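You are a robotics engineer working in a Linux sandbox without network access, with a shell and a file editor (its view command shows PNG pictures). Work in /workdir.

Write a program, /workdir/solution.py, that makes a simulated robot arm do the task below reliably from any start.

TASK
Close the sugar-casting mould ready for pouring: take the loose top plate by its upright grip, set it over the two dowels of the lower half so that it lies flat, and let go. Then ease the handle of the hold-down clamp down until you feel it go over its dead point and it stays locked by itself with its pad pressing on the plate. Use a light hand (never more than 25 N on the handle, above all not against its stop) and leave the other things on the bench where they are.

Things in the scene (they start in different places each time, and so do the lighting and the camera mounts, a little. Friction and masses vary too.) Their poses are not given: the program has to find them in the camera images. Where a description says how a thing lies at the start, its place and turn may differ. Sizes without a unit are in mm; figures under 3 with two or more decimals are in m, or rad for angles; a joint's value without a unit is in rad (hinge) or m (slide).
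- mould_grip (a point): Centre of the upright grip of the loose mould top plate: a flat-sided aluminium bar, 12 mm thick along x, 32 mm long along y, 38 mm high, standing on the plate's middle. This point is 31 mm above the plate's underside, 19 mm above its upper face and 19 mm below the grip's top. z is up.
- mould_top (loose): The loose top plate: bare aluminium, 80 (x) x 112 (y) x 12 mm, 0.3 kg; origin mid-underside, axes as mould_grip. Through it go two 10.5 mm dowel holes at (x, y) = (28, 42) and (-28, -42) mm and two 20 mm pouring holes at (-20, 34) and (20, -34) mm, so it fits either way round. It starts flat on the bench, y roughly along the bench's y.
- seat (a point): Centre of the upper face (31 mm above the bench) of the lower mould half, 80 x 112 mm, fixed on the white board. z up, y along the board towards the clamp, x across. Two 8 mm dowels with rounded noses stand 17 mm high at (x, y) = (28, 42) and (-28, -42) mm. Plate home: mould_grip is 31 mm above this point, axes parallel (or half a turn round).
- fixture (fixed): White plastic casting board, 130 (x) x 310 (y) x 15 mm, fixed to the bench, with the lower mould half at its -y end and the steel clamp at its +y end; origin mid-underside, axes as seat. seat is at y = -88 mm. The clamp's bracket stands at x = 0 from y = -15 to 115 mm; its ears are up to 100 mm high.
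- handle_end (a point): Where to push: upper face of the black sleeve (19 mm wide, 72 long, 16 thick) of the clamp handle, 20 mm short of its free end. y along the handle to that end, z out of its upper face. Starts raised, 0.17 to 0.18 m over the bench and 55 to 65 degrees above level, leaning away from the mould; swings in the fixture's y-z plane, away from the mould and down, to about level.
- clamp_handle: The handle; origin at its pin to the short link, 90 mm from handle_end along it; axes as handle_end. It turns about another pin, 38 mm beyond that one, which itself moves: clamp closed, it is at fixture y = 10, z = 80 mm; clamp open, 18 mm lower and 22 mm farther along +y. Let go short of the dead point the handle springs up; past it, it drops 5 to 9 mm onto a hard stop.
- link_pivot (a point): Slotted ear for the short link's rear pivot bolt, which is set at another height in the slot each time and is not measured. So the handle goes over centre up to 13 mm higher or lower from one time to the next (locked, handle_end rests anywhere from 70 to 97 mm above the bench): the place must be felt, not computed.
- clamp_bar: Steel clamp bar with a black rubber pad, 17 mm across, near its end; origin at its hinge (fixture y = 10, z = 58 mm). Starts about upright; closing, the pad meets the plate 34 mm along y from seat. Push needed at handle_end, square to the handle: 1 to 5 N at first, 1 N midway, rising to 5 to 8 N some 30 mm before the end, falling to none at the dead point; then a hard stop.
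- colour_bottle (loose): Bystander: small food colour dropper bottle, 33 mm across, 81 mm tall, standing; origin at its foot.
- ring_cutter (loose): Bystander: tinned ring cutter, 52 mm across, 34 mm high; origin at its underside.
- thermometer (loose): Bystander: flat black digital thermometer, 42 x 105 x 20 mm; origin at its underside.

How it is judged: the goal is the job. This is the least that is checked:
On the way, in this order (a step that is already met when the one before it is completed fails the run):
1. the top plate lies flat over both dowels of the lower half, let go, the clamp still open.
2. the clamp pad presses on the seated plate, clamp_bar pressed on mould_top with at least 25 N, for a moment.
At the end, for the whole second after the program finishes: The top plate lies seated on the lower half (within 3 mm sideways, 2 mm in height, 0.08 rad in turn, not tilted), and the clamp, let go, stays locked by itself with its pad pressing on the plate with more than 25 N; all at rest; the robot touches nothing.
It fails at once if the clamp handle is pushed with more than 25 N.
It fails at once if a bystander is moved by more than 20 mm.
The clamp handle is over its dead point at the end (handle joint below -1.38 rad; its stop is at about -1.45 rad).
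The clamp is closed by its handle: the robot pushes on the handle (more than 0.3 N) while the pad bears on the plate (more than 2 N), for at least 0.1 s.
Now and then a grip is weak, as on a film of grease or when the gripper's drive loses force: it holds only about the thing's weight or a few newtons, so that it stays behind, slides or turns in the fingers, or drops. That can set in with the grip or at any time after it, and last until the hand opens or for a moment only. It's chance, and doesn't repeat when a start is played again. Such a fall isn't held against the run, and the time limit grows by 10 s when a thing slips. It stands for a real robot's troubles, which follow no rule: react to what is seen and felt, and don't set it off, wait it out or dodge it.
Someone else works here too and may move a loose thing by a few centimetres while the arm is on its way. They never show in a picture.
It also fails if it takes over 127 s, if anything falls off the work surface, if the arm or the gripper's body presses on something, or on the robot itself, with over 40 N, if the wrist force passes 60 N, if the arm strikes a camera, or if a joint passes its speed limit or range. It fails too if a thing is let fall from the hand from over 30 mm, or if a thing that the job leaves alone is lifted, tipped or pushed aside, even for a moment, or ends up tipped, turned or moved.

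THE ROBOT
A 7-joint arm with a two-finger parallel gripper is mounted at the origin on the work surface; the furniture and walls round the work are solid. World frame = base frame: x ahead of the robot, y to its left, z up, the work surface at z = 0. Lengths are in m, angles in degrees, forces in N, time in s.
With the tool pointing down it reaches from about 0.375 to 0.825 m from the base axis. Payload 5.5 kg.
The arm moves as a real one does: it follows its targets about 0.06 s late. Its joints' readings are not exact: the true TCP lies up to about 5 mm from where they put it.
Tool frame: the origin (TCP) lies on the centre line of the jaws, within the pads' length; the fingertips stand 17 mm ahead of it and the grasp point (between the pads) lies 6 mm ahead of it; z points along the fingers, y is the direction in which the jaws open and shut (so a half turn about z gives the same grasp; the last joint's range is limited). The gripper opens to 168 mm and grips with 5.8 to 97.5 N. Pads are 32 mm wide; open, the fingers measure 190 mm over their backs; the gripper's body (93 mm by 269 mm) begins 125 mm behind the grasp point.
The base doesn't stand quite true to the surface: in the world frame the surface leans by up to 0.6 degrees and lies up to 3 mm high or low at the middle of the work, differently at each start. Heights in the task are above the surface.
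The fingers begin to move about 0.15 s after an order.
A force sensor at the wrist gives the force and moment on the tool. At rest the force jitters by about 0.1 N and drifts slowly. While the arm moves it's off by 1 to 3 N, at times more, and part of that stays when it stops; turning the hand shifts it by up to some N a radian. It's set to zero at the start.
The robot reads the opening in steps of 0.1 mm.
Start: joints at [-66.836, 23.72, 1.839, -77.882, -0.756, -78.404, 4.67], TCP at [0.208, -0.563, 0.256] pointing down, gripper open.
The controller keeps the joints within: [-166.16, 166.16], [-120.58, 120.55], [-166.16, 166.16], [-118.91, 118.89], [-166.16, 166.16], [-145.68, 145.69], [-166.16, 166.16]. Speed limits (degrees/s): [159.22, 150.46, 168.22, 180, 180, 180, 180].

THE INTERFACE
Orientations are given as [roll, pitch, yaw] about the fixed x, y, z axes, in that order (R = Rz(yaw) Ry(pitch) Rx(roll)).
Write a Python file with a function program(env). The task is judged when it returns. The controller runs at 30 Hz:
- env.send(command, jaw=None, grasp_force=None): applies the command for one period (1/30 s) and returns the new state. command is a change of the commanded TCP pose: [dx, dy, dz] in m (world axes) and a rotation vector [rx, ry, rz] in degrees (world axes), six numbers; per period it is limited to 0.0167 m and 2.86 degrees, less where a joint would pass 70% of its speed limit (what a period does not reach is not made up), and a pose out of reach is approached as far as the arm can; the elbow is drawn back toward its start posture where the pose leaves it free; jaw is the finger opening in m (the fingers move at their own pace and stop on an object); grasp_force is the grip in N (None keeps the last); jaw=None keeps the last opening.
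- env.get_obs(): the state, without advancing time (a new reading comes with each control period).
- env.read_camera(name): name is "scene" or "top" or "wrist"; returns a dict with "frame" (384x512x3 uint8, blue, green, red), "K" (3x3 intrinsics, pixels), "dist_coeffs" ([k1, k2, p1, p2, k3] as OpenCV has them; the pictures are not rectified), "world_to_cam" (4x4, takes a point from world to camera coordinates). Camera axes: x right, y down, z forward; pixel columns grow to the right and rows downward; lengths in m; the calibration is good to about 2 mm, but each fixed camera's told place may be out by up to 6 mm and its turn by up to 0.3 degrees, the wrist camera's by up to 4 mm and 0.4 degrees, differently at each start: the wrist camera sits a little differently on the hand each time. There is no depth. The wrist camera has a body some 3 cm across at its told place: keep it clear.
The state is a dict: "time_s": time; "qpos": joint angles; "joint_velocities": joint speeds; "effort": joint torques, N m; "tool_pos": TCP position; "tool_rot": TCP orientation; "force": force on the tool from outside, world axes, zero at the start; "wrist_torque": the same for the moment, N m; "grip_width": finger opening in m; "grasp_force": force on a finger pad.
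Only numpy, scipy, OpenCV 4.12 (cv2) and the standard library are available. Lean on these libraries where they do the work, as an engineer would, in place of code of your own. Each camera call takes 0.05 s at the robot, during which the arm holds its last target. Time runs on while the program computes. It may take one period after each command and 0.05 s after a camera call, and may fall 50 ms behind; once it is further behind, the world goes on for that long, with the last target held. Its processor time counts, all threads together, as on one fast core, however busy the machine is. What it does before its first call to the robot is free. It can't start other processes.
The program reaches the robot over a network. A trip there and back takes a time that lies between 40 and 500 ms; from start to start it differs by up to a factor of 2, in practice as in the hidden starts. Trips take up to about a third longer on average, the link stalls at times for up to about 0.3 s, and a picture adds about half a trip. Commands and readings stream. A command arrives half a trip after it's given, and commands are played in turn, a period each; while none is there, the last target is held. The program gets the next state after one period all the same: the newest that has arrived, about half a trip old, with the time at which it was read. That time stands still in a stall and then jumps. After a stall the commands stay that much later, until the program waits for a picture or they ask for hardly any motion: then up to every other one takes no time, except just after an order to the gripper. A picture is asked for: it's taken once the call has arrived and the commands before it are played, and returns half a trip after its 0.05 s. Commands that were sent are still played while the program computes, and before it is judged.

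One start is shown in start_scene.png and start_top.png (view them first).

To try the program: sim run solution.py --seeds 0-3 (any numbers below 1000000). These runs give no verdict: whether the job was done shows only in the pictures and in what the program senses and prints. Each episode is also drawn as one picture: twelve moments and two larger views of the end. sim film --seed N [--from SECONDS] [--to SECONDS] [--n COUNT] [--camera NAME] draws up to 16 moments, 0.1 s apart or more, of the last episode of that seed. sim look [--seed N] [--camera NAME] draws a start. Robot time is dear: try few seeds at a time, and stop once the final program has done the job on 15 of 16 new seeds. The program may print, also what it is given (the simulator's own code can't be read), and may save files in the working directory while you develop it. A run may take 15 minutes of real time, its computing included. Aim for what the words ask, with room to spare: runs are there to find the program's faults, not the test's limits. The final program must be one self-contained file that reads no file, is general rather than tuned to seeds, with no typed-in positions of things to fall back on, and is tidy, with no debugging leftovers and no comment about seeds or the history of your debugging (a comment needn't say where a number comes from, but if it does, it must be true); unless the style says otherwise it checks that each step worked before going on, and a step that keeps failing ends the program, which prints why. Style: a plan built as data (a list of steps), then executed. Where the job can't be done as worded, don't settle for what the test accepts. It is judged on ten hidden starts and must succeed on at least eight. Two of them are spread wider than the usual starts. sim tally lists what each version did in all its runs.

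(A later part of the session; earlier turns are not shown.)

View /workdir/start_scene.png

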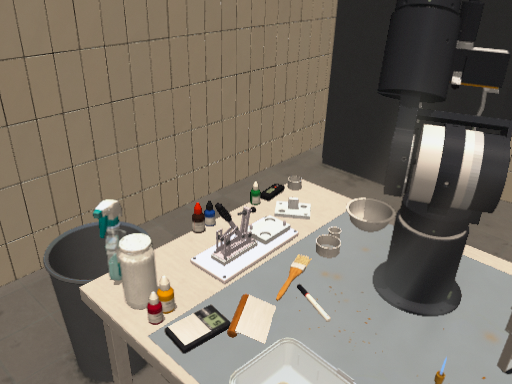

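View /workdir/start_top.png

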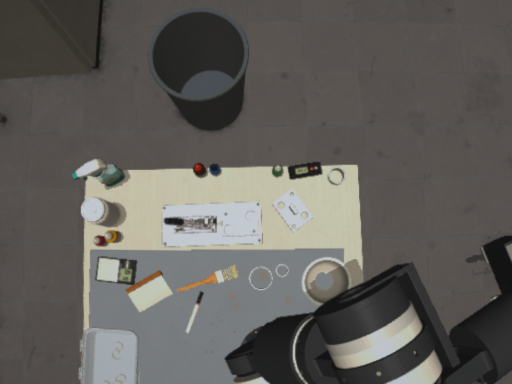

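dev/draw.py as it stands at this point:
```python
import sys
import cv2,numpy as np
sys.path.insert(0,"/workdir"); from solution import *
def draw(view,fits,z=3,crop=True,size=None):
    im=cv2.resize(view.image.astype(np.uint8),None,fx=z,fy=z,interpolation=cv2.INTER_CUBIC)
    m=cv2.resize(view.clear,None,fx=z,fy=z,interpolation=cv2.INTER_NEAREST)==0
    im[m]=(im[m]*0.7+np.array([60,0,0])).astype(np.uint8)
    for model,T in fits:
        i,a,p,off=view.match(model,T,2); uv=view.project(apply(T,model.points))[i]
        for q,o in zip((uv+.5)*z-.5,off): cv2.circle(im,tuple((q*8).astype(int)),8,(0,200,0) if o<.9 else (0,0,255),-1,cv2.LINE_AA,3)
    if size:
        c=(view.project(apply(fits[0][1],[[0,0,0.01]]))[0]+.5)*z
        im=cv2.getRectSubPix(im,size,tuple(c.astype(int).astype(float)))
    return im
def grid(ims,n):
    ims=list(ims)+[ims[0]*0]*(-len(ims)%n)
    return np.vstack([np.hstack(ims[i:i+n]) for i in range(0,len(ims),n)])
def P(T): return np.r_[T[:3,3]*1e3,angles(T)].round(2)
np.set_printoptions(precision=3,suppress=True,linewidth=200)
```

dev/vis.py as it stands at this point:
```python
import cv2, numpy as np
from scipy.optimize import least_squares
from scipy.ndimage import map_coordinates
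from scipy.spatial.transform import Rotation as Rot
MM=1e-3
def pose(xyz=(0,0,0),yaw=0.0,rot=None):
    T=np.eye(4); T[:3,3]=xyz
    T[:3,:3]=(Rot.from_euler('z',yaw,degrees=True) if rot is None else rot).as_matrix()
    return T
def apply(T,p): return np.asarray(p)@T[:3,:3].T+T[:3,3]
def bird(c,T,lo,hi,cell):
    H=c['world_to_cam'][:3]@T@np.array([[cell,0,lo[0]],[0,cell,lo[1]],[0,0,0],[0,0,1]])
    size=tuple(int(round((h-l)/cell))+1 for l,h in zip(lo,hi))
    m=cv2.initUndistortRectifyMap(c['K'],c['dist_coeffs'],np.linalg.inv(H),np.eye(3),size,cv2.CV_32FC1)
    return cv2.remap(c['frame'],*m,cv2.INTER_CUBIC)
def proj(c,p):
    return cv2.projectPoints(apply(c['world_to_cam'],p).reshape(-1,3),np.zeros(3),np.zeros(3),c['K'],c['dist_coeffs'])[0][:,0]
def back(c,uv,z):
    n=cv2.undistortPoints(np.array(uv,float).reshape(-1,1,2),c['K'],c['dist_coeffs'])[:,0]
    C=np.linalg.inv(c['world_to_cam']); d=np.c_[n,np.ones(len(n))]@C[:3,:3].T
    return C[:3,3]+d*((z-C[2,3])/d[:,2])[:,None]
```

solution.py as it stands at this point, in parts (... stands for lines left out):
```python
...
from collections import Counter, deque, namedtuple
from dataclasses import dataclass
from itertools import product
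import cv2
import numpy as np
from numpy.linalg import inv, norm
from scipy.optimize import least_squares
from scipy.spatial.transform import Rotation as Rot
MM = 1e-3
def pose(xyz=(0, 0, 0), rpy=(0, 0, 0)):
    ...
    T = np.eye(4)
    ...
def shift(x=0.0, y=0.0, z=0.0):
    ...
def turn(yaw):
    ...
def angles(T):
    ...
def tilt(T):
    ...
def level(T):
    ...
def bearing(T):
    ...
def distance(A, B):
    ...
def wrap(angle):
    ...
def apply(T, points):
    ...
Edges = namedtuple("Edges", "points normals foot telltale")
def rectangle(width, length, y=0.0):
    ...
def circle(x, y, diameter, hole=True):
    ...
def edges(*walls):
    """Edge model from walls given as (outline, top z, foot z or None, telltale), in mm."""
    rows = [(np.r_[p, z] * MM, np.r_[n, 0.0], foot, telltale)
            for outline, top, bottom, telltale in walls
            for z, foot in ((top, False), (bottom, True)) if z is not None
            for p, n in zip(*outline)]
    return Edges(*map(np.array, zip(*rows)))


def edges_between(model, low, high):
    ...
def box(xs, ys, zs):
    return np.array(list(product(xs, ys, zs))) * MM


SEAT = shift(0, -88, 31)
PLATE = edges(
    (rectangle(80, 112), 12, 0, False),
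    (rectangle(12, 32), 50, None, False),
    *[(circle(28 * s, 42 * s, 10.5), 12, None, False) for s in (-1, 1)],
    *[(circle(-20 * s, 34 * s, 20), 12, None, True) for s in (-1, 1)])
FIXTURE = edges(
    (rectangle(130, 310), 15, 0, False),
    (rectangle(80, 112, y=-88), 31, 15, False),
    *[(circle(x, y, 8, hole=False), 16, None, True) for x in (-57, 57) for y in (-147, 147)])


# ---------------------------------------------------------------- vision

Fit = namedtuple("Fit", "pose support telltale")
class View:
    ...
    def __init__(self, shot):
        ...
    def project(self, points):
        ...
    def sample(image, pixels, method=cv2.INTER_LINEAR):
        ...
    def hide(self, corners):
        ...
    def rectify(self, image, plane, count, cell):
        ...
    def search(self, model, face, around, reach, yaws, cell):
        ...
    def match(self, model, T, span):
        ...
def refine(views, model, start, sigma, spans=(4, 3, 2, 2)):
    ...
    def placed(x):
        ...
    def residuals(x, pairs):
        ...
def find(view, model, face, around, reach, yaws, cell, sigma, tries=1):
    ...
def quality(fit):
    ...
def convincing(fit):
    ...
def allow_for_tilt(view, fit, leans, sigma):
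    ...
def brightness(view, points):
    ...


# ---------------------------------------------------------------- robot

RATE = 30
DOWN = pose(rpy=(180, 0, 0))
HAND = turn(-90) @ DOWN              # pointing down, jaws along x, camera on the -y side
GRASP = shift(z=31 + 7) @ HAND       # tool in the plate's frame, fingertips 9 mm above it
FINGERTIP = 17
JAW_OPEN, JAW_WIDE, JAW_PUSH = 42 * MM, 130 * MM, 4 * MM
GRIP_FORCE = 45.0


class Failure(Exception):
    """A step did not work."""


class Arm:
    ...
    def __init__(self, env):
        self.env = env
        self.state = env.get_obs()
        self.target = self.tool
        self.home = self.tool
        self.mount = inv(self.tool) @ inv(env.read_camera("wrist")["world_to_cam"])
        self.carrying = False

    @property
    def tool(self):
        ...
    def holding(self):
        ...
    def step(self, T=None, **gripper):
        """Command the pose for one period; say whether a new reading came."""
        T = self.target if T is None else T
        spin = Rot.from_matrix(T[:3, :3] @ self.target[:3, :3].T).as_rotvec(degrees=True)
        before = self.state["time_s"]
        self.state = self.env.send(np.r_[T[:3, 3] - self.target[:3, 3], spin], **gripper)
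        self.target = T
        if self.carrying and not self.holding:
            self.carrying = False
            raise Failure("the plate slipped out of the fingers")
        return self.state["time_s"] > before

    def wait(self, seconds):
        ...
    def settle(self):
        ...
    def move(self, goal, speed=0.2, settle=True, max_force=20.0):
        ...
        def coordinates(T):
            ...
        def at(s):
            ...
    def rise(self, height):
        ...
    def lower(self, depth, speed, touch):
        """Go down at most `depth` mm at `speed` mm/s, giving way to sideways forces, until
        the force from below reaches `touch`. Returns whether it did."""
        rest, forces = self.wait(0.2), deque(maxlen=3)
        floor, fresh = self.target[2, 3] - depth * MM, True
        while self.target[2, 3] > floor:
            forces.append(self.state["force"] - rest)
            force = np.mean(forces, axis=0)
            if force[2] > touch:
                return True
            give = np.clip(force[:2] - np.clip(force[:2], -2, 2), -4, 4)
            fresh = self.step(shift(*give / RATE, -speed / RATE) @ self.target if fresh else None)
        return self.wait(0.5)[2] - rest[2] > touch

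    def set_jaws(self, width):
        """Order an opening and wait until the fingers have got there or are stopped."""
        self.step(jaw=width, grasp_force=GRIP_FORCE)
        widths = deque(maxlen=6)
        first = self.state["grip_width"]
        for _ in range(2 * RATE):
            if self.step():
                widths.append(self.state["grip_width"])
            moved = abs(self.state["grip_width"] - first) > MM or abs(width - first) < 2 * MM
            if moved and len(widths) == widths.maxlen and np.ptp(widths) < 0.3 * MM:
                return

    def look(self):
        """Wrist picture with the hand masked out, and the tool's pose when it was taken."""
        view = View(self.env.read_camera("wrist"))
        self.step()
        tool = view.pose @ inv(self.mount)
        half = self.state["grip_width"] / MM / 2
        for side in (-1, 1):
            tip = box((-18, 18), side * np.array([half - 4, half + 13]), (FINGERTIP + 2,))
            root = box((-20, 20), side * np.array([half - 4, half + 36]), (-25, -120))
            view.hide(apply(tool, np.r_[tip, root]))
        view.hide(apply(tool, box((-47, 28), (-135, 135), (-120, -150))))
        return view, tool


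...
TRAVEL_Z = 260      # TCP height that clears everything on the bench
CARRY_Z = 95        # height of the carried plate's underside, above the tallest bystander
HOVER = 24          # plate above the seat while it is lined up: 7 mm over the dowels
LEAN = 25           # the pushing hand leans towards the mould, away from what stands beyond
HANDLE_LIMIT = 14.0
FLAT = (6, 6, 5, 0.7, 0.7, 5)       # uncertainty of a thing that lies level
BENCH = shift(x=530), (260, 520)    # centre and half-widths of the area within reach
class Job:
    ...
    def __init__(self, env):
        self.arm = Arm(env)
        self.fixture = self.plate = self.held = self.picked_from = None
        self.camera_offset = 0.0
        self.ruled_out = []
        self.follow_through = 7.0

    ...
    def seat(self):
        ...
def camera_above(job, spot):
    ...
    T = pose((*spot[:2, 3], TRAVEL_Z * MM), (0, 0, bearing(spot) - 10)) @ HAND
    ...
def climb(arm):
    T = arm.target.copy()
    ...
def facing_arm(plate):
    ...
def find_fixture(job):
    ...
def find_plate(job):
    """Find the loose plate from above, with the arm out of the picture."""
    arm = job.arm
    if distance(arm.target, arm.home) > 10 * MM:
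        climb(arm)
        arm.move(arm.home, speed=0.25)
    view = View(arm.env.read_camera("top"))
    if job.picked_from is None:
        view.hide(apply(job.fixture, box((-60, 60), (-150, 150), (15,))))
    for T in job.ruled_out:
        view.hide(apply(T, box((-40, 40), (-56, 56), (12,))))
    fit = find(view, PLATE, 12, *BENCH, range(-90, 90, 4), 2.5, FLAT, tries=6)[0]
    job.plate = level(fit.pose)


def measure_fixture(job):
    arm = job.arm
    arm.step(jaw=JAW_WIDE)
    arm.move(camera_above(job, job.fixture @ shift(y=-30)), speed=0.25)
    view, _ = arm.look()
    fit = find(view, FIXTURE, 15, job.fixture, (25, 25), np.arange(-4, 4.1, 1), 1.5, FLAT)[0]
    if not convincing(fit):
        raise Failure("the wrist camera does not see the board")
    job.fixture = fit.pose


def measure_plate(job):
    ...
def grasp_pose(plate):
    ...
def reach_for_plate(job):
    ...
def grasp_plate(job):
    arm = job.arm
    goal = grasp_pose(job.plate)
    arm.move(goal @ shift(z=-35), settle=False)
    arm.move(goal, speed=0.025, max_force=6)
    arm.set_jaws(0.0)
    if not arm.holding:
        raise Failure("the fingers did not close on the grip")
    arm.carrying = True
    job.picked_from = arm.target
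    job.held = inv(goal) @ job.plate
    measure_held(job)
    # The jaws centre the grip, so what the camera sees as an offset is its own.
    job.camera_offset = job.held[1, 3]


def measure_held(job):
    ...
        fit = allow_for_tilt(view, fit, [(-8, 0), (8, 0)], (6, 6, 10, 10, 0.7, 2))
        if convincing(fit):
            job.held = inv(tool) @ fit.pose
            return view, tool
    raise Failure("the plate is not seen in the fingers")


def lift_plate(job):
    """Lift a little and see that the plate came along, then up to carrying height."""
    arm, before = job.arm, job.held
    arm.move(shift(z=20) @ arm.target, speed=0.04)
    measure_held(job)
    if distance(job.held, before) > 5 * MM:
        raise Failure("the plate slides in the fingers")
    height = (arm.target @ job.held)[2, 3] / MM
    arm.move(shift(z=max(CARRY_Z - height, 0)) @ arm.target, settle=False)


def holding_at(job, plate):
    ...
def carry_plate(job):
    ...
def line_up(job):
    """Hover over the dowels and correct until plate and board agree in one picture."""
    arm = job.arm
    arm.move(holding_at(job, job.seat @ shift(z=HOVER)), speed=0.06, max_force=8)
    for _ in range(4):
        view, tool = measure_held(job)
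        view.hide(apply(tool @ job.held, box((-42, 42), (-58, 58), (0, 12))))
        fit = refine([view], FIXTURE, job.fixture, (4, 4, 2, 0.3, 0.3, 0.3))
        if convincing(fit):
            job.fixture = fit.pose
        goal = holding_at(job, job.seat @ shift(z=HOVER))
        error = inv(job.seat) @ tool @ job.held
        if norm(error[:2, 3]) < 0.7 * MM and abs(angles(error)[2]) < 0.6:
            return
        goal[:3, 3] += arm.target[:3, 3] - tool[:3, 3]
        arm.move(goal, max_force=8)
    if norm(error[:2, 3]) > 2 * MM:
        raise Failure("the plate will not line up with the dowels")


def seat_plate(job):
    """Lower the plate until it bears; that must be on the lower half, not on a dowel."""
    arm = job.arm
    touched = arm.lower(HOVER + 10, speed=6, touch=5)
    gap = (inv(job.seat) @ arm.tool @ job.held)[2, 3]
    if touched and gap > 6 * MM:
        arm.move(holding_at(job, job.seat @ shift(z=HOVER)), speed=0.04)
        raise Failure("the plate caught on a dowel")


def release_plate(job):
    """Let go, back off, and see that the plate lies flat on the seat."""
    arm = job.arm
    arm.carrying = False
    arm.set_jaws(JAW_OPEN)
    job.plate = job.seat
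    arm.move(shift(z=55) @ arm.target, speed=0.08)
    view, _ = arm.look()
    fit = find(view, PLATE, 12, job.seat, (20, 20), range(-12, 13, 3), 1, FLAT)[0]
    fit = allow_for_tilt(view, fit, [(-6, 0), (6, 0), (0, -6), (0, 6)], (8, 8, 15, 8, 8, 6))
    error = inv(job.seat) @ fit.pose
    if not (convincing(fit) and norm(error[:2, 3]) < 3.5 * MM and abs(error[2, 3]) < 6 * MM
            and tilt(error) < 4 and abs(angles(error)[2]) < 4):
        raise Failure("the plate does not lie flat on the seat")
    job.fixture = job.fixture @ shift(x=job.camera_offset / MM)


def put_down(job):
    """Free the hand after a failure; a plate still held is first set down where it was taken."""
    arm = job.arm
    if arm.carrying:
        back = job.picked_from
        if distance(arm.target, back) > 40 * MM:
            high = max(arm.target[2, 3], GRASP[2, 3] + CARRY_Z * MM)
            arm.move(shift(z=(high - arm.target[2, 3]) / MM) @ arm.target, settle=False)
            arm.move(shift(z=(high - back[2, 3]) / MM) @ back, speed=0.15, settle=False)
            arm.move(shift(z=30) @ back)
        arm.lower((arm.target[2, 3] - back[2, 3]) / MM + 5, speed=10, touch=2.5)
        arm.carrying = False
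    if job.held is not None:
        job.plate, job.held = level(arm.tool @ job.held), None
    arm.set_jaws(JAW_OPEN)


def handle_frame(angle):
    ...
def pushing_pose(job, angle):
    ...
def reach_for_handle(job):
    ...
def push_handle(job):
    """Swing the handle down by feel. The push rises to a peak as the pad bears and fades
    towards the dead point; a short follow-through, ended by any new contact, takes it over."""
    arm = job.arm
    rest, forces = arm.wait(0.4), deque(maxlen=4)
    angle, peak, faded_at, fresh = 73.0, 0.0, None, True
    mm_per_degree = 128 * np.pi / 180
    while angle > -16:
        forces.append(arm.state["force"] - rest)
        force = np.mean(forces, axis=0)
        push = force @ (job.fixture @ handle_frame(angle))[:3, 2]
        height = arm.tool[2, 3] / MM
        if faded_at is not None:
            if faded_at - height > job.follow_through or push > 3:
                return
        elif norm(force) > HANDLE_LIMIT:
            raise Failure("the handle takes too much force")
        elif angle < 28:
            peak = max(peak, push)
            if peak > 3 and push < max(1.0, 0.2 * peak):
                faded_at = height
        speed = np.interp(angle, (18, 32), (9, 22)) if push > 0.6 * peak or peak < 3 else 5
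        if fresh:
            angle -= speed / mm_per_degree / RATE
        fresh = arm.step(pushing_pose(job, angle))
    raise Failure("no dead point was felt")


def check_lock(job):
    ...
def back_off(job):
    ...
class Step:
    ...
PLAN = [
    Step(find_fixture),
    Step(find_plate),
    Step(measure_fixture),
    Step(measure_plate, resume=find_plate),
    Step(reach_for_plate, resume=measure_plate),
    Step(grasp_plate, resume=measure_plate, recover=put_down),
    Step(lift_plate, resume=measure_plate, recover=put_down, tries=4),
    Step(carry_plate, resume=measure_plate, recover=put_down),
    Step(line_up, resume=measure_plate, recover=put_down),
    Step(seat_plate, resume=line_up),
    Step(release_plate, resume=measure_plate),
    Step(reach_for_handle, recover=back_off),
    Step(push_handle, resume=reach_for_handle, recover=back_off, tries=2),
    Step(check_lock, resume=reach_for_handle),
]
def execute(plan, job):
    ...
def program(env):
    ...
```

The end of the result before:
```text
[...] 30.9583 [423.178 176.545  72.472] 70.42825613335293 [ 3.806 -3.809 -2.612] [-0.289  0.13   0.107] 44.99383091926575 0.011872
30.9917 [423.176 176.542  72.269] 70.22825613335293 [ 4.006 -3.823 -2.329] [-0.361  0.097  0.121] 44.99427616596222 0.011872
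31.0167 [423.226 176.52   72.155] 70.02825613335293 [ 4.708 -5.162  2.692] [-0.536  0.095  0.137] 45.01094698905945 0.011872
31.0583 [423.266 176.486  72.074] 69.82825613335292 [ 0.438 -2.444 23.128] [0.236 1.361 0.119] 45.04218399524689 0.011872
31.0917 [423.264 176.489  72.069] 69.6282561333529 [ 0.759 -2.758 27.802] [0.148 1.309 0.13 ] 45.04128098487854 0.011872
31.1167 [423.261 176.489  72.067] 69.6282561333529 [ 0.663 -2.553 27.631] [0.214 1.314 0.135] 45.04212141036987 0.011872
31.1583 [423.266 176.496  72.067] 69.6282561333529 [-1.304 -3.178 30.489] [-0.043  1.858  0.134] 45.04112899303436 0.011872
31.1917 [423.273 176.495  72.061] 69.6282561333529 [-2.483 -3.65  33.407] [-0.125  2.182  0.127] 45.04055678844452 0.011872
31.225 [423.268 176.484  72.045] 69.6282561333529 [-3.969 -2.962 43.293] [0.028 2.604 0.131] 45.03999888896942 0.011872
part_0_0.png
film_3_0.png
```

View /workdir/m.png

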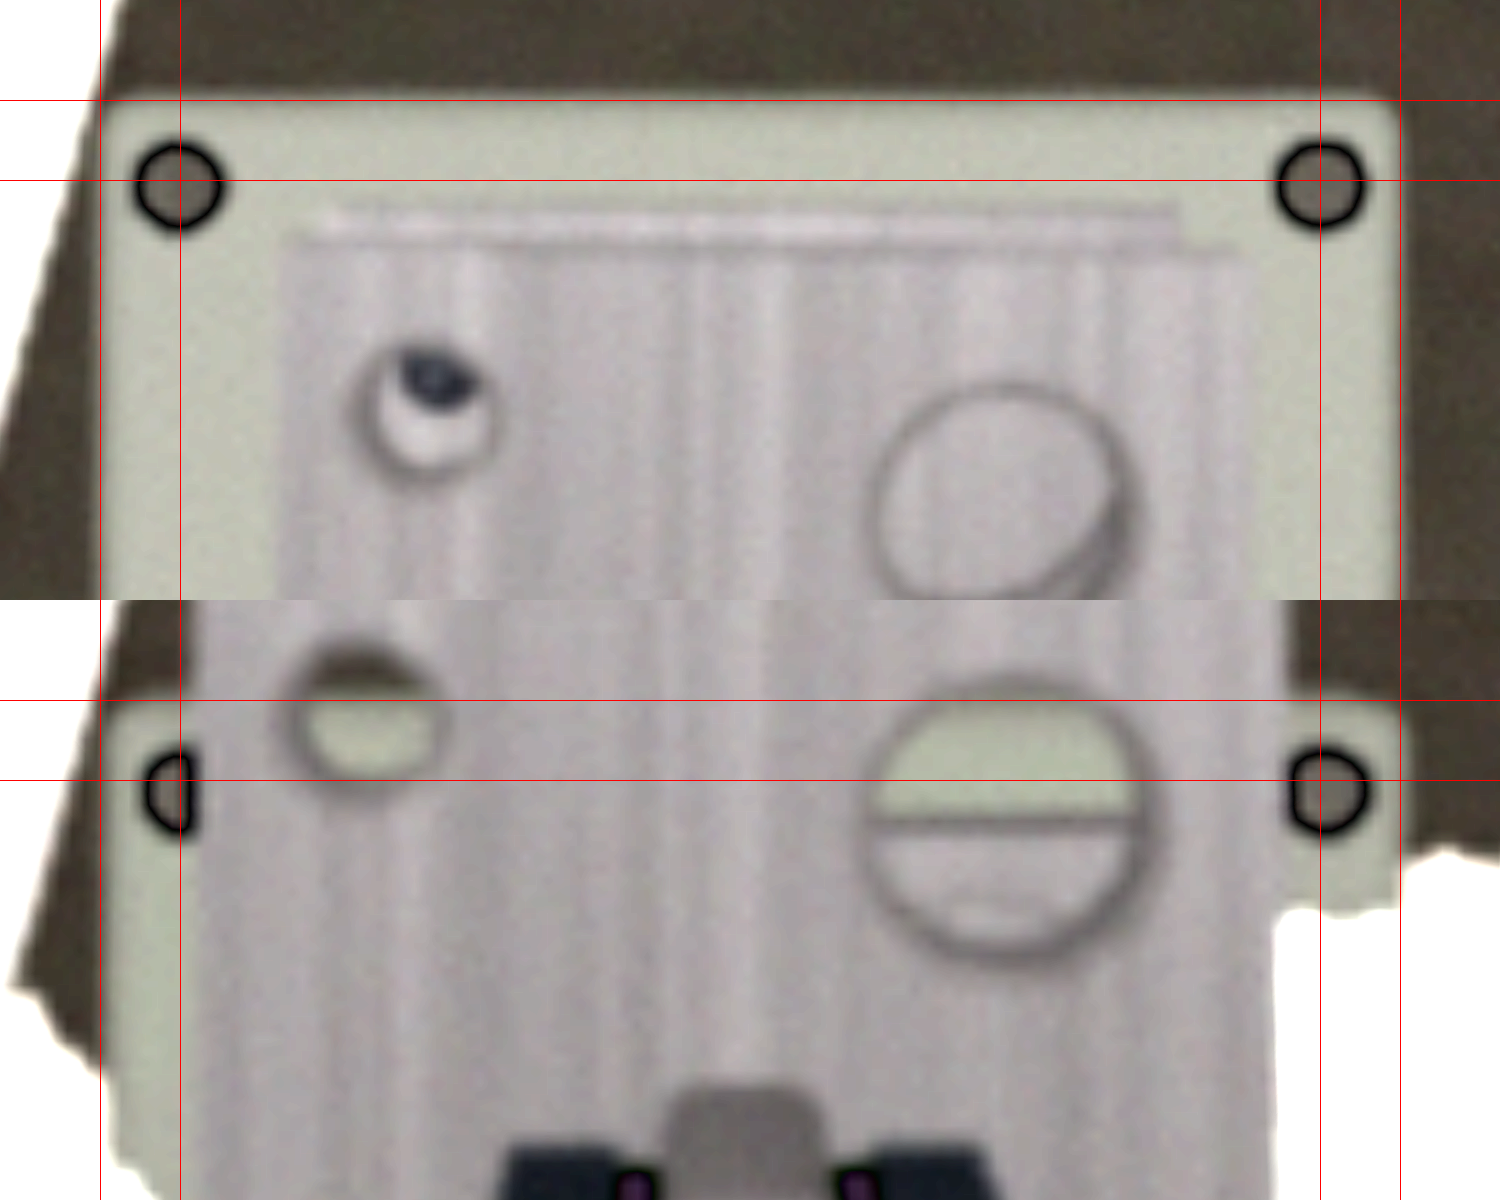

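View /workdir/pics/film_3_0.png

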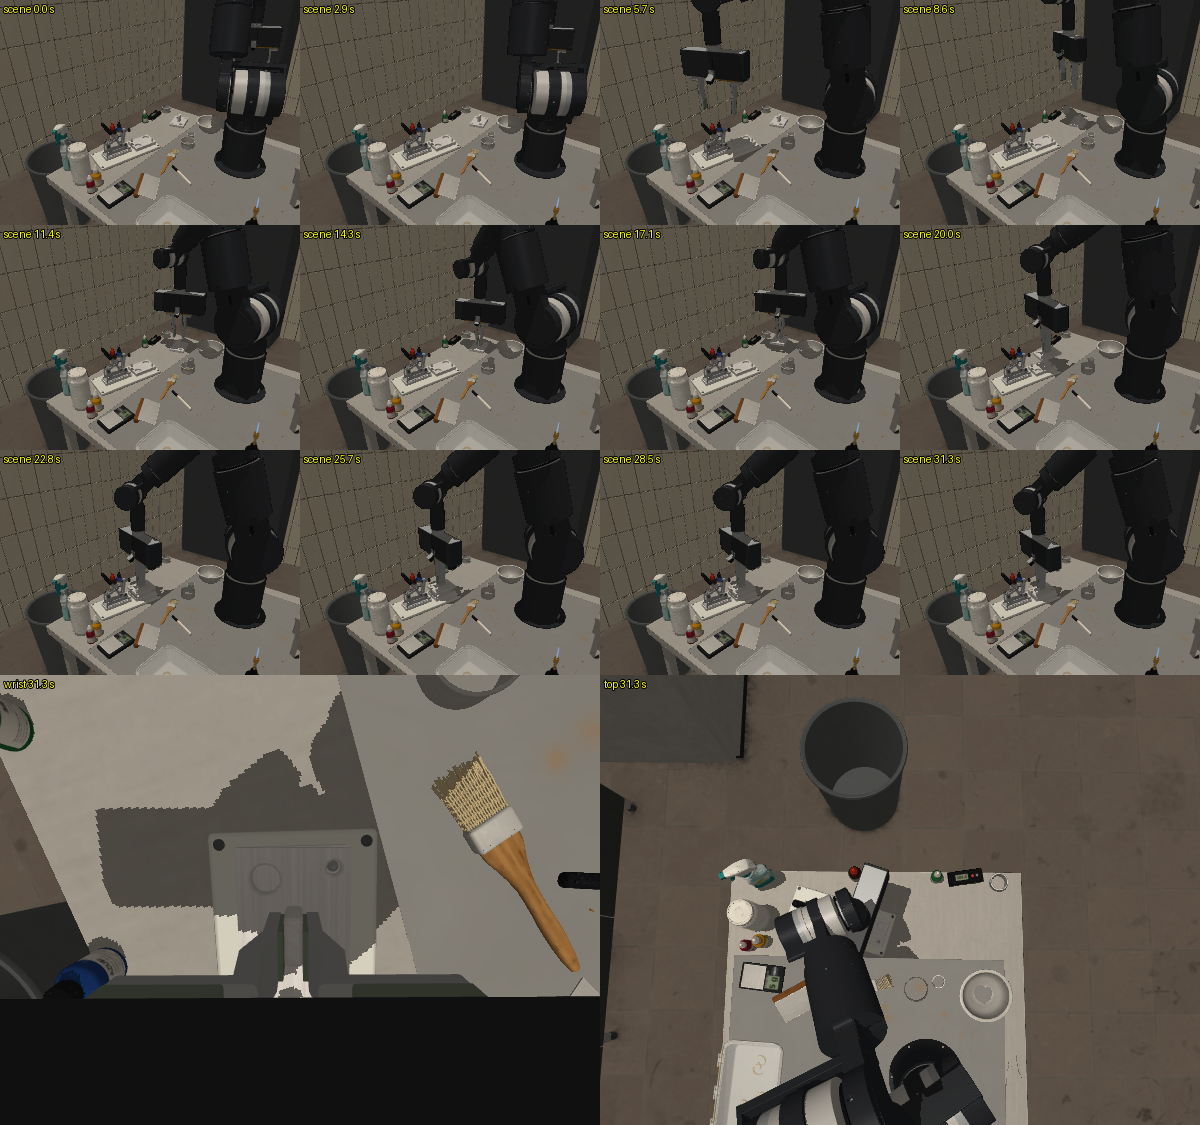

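```bash
cd /workdir; cat > dev/t7.py <<'E'
import sys; sys.path.insert(0,'dev')
from draw import *
from vis import back
import pickle
D=pickle.load(open('data/306.88.pkl','rb'))
F=[m[4] for m in D['marks'] if m[0]=='line_up'][0]
def cen(c,uv):
    g=c['frame'].astype(float).mean(2)
    for _ in range(3):
        x,y=np.round(uv).astype(int); p=g[y-5:y+6,x-5:x+6]; w=np.clip((p.min()+np.percentile(p,70))/2+10-p,0,None)
        Y,X=np.mgrid[y-5:y+6,x-5:x+6]; uv=np.array([(w*X).sum(),(w*Y).sum()])/w.sum()
    return uv
for i in (3,9,10,11,12):
    c=D['pics'][i][2]; v=View(c)
    pts=[(-57,-147,16),(57,-147,16)]+([(-57,147,16)] if i==3 else [])
    uv=[cen(c,u) for u in v.project(apply(F,np.array(pts)*MM))]
    for z in (.014,.020):
        w=back(c,uv,z); print(i,z,round(v.pose[2,3],4),norm(w[0]-w[1])*1e3,norm(w[0]-w[-1])*1e3)
E
python3 dev/t7.py
```

```text
3 0.014 0.4806 117.81356363586097 292.59550283720534
3 0.02 0.4806 116.29864055911466 288.8331204279074
9 0.014 0.3087 113.54662056932092 113.54662056932092
9 0.02 0.3087 111.23514576020895 111.23514576020895
10 0.014 0.3087 113.48080657251583 113.48080657251583
10 0.02 0.3087 111.17043328936721 111.17043328936721
11 0.014 0.3106 113.48566685363659 113.48566685363659
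11 0.02 0.3106 111.19027026160678 111.19027026160678
12 0.014 0.3134 113.54774131048374 113.54774131048374
12 0.02 0.3134 111.27232487835398 111.27232487835398
```

```bash
cd /workdir; python3 - <<'E'
s=open('solution.py').read()
def rep(a,b):
    global s
    assert s.count(a)==1,(s.count(a),a); s=s.replace(a,b)
def between(a,b,new):
    global s
    i=s.index(a); j=s.index(b,i); s=s[:i]+new+s[j:]
rep('''    (rectangle(130, 310), 15, 0, False),
''','''    (rectangle(128.5, 308.5), 15, None, False),     # the board's top, inside its rounded rim
    (rectangle(130, 310), None, 0, False),
''')
rep("(circle(x, y, 8, hole=False), 16, None, True) for x in (-57, 57) for y in (-147, 147)","(circle(x, y, 8.3, hole=False), 16, None, True) for x in (-56, 56) for y in (-146, 146)")
rep("(outline, top z, foot z or None, telltale), in mm.","(outline, top z, foot z, telltale), in mm; None omits an edge.")
rep("shift(z=31 + 7) @ HAND       # tool in the plate's frame, fingertips 9 mm above it","shift(z=41) @ HAND           # tool in the plate's frame, fingertips 12 mm above it")
rep("GRIP_FORCE = 45.0","FIRM_GRIP, LIGHT_GRIP = 22.0, 8.0")
rep("grasp_force=GRIP_FORCE","grasp_force=FIRM_GRIP")
rep('''        self.carrying = False

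    @property
    def tool''','''        self.mount_fix = np.eye(4)
        self.carrying = False

    @property
    def tool''')
rep('''        view = View(self.env.read_camera("wrist"))
        self.step()
        tool = view.pose @ inv(self.mount)
''','''        shot = self.env.read_camera("wrist")
        self.step()
        tool = inv(self.mount @ shot["world_to_cam"])
        view = View({**shot, "world_to_cam": inv(tool @ self.mount_fix @ self.mount)})
''')
rep("box((-20, 20), side * np.array([half - 4, half + 36]), (-25, -120))","box((-18, 18), side * np.array([half - 4, half + 22]), (-50, -120))")
rep('''        the force from below reaches `touch`. Returns whether it did."""
        rest, forces = self.wait(0.2), deque(maxlen=3)
''','''        the force from below reaches `touch`. Returns whether it did. The arm is stiff, so
        the grip is eased first: a held thing then slides in the fingers when it lands."""
        self.step(grasp_force=LIGHT_GRIP)
        rest, forces = self.wait(0.4), deque(maxlen=2)
''')
rep("        self.camera_offset = 0.0\n","        self.held_quality = 0.0\n")
between("    job.held = inv(goal) @ job.plate","def lift_plate",'''    job.held, job.held_quality = inv(goal) @ job.plate, 0.0
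    measure_held(job)
    # The jaws centre the grip, so an offset seen along them is the camera's own.
    centring = pose((0, -job.held[1, 3], 0))
    arm.mount_fix, job.held = centring @ arm.mount_fix, centring @ job.held


def measure_held(job):
    """Measure how the plate sits in the fingers; returns the picture and the tool's pose.
    The clearest sighting stands until a picture shows that the plate has moved."""
    view, tool = job.arm.look()
    expected = tool @ job.held
    fit = max((find(view, PLATE, 12, expected @ shift(z=-slid), (12, 12), (-2, 0, 2), 1,
                    (6, 6, 10, 0.7, 0.7, 2))[0] for slid in (0, 10, 20)), key=quality)
    fit = allow_for_tilt(view, fit, [(-8, 0), (8, 0)], (6, 6, 10, 10, 0.7, 2))
    unmoved = refine([view], PLATE, expected, (0.1,) * 6, spans=(2,))
    if quality(fit) > min(job.held_quality, quality(unmoved) + 0.25) and convincing(fit):
        job.held, job.held_quality = inv(tool) @ fit.pose, quality(fit)
    elif not convincing(unmoved):
        raise Failure("the plate is not seen in the fingers")
    return view, tool


''')
rep('''    arm = job.arm
    arm.move(holding_at(job, job.seat @ shift(z=HOVER)), speed=0.06, max_force=8)
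''','''    arm = job.arm
    if not arm.carrying:
        raise Failure("the hand is empty")
    arm.move(holding_at(job, job.seat @ shift(z=HOVER)), speed=0.04, max_force=8)
''')
rep("fit = refine([view], FIXTURE, job.fixture, (4, 4, 2, 0.3, 0.3, 0.3))","fit = find(view, FIXTURE, 15, job.fixture, (10, 10), (0,), 1, (4, 4, 3, 0.2, 0.2, 0.3))[0]")
rep("arm.lower(HOVER + 10, speed=6, touch=5)","arm.lower(HOVER + 6, speed=6, touch=4)")
rep("    job.fixture = job.fixture @ shift(x=job.camera_offset / MM)\n","")
rep("+ 5, speed=10, touch=2.5)","+ 3, speed=8, touch=2.5)")
rep("peak < 3 else 5","peak < 3 else 2")
rep("self.follow_through = 7.0","self.follow_through = 20.0")
rep("push > 3:","push > 2:")
open('solution.py','w').write(s)
E
sim run dev/rec.py --seeds 0;  python3 dev/show.py 306.88
```

View /workdir/m.png

View /workdir/m2.png

```text
seed 0: ran (16.08 s, 1.16 s of it while the program computed)
  peaks (forces smoothed over 0.04 s; joint_speed as a share of its limit): {'wrist_N': 7.4, 'joint_speed': 0.46}
  printed:
    Traceback (most recent call last):
      File "/workdir/dev/rec.py", line 34, in run
        try: S.program(E())
             ~~~~~~~~~^^^^^
      File "solution.py", line 794, in program
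        if execute(PLAN, Job(env)):
           ~~~~~~~^^^^^^^^^^^^^^^^
      File "solution.py", line 775, in execute
        step.action(job)
        ~~~~~~~~~~~^^^^^
      File "/workdir/dev/rec.py", line 28, in g
        try: f(job); ok=True
             ~^^^^^
      File "solution.py", line 555, in grasp_plate
        measure_held(job)
        ~~~~~~~~~~~~^^^^^
      File "solution.py", line 569, in measure_held
        unmoved = refine([view], PLATE, expected, (0.1,) * 6, spans=(2,))
    TypeError: run.<locals>.refine() got an unexpected keyword argument 'spans'
    
    tag 306.88
seed 0 drawn, picture: /workdir/pics/film_4_0.png
1 run
find_fixture     True     0.0   0.0 F [453.61 257.84  -7.36   0.     0.   -16.88] P  H  
find_plate       True     0.0   0.0 F [453.61 257.84  -7.36   0.     0.   -16.88] P [ 422.54 -145.53   -2.78    0.      0.     16.6 ] H  
measure_fixture  True     0.0   6.1 F [446.76 262.11   0.43   0.73   0.11 -16.83] P [ 422.54 -145.53   -2.78    0.      0.     16.6 ] H  
measure_plate    True     6.1   8.8 F [446.76 262.11   0.43   0.73   0.11 -16.83] P [ 421.84 -139.5     1.55   -0.02   -0.12   16.59] H  
reach_for_plate  True     8.8  11.3 F [446.76 262.11   0.43   0.73   0.11 -16.83] P [ 419.05 -139.52    1.22   -0.19   -0.16   16.49] H  
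grasp_plate      False   11.3  14.5 F [446.76 262.11   0.43   0.73   0.11 -16.83] P [ 419.05 -139.52    1.22   -0.19   -0.16   16.49] H [-0.   -0.    0.   -0.19 -0.16 -0.  ] 
1 find_fixture F [453.61 257.84  -7.36   0.61   0.42 -16.88] [(0.89, 0.74), (0.41, 0.19), (0.4, 0.08)]
2 find_plate P [ 422.54 -145.53   -2.78    0.07    0.47   16.6 ] [(0.99, 1.0), (0.51, 0.17), (0.28, 0.17), (0.24, 0.35), (0.25, 0.06), (0.26, 0.21)]
3 measure_fixture F [446.76 262.11   0.43   0.73   0.11 -16.83] [(0.76, 0.76)]
4 measure_plate P [ 421.84 -139.5     1.55   -0.02   -0.12   16.59] [(0.86, 1.0), (0.25, 0.19)]
5 reach_for_plate P [ 419.05 -139.52    1.22   -0.19   -0.16   16.49] [(0.9, 0.97)]
6 grasp_plate P [ 418.56 -139.7     0.99   -0.24   -0.16   16.72] [(0.99, 0.96), (0.99, 0.96), (0.67, 0.08), (0.99, 0.96), (0.99, 0.96)]
```

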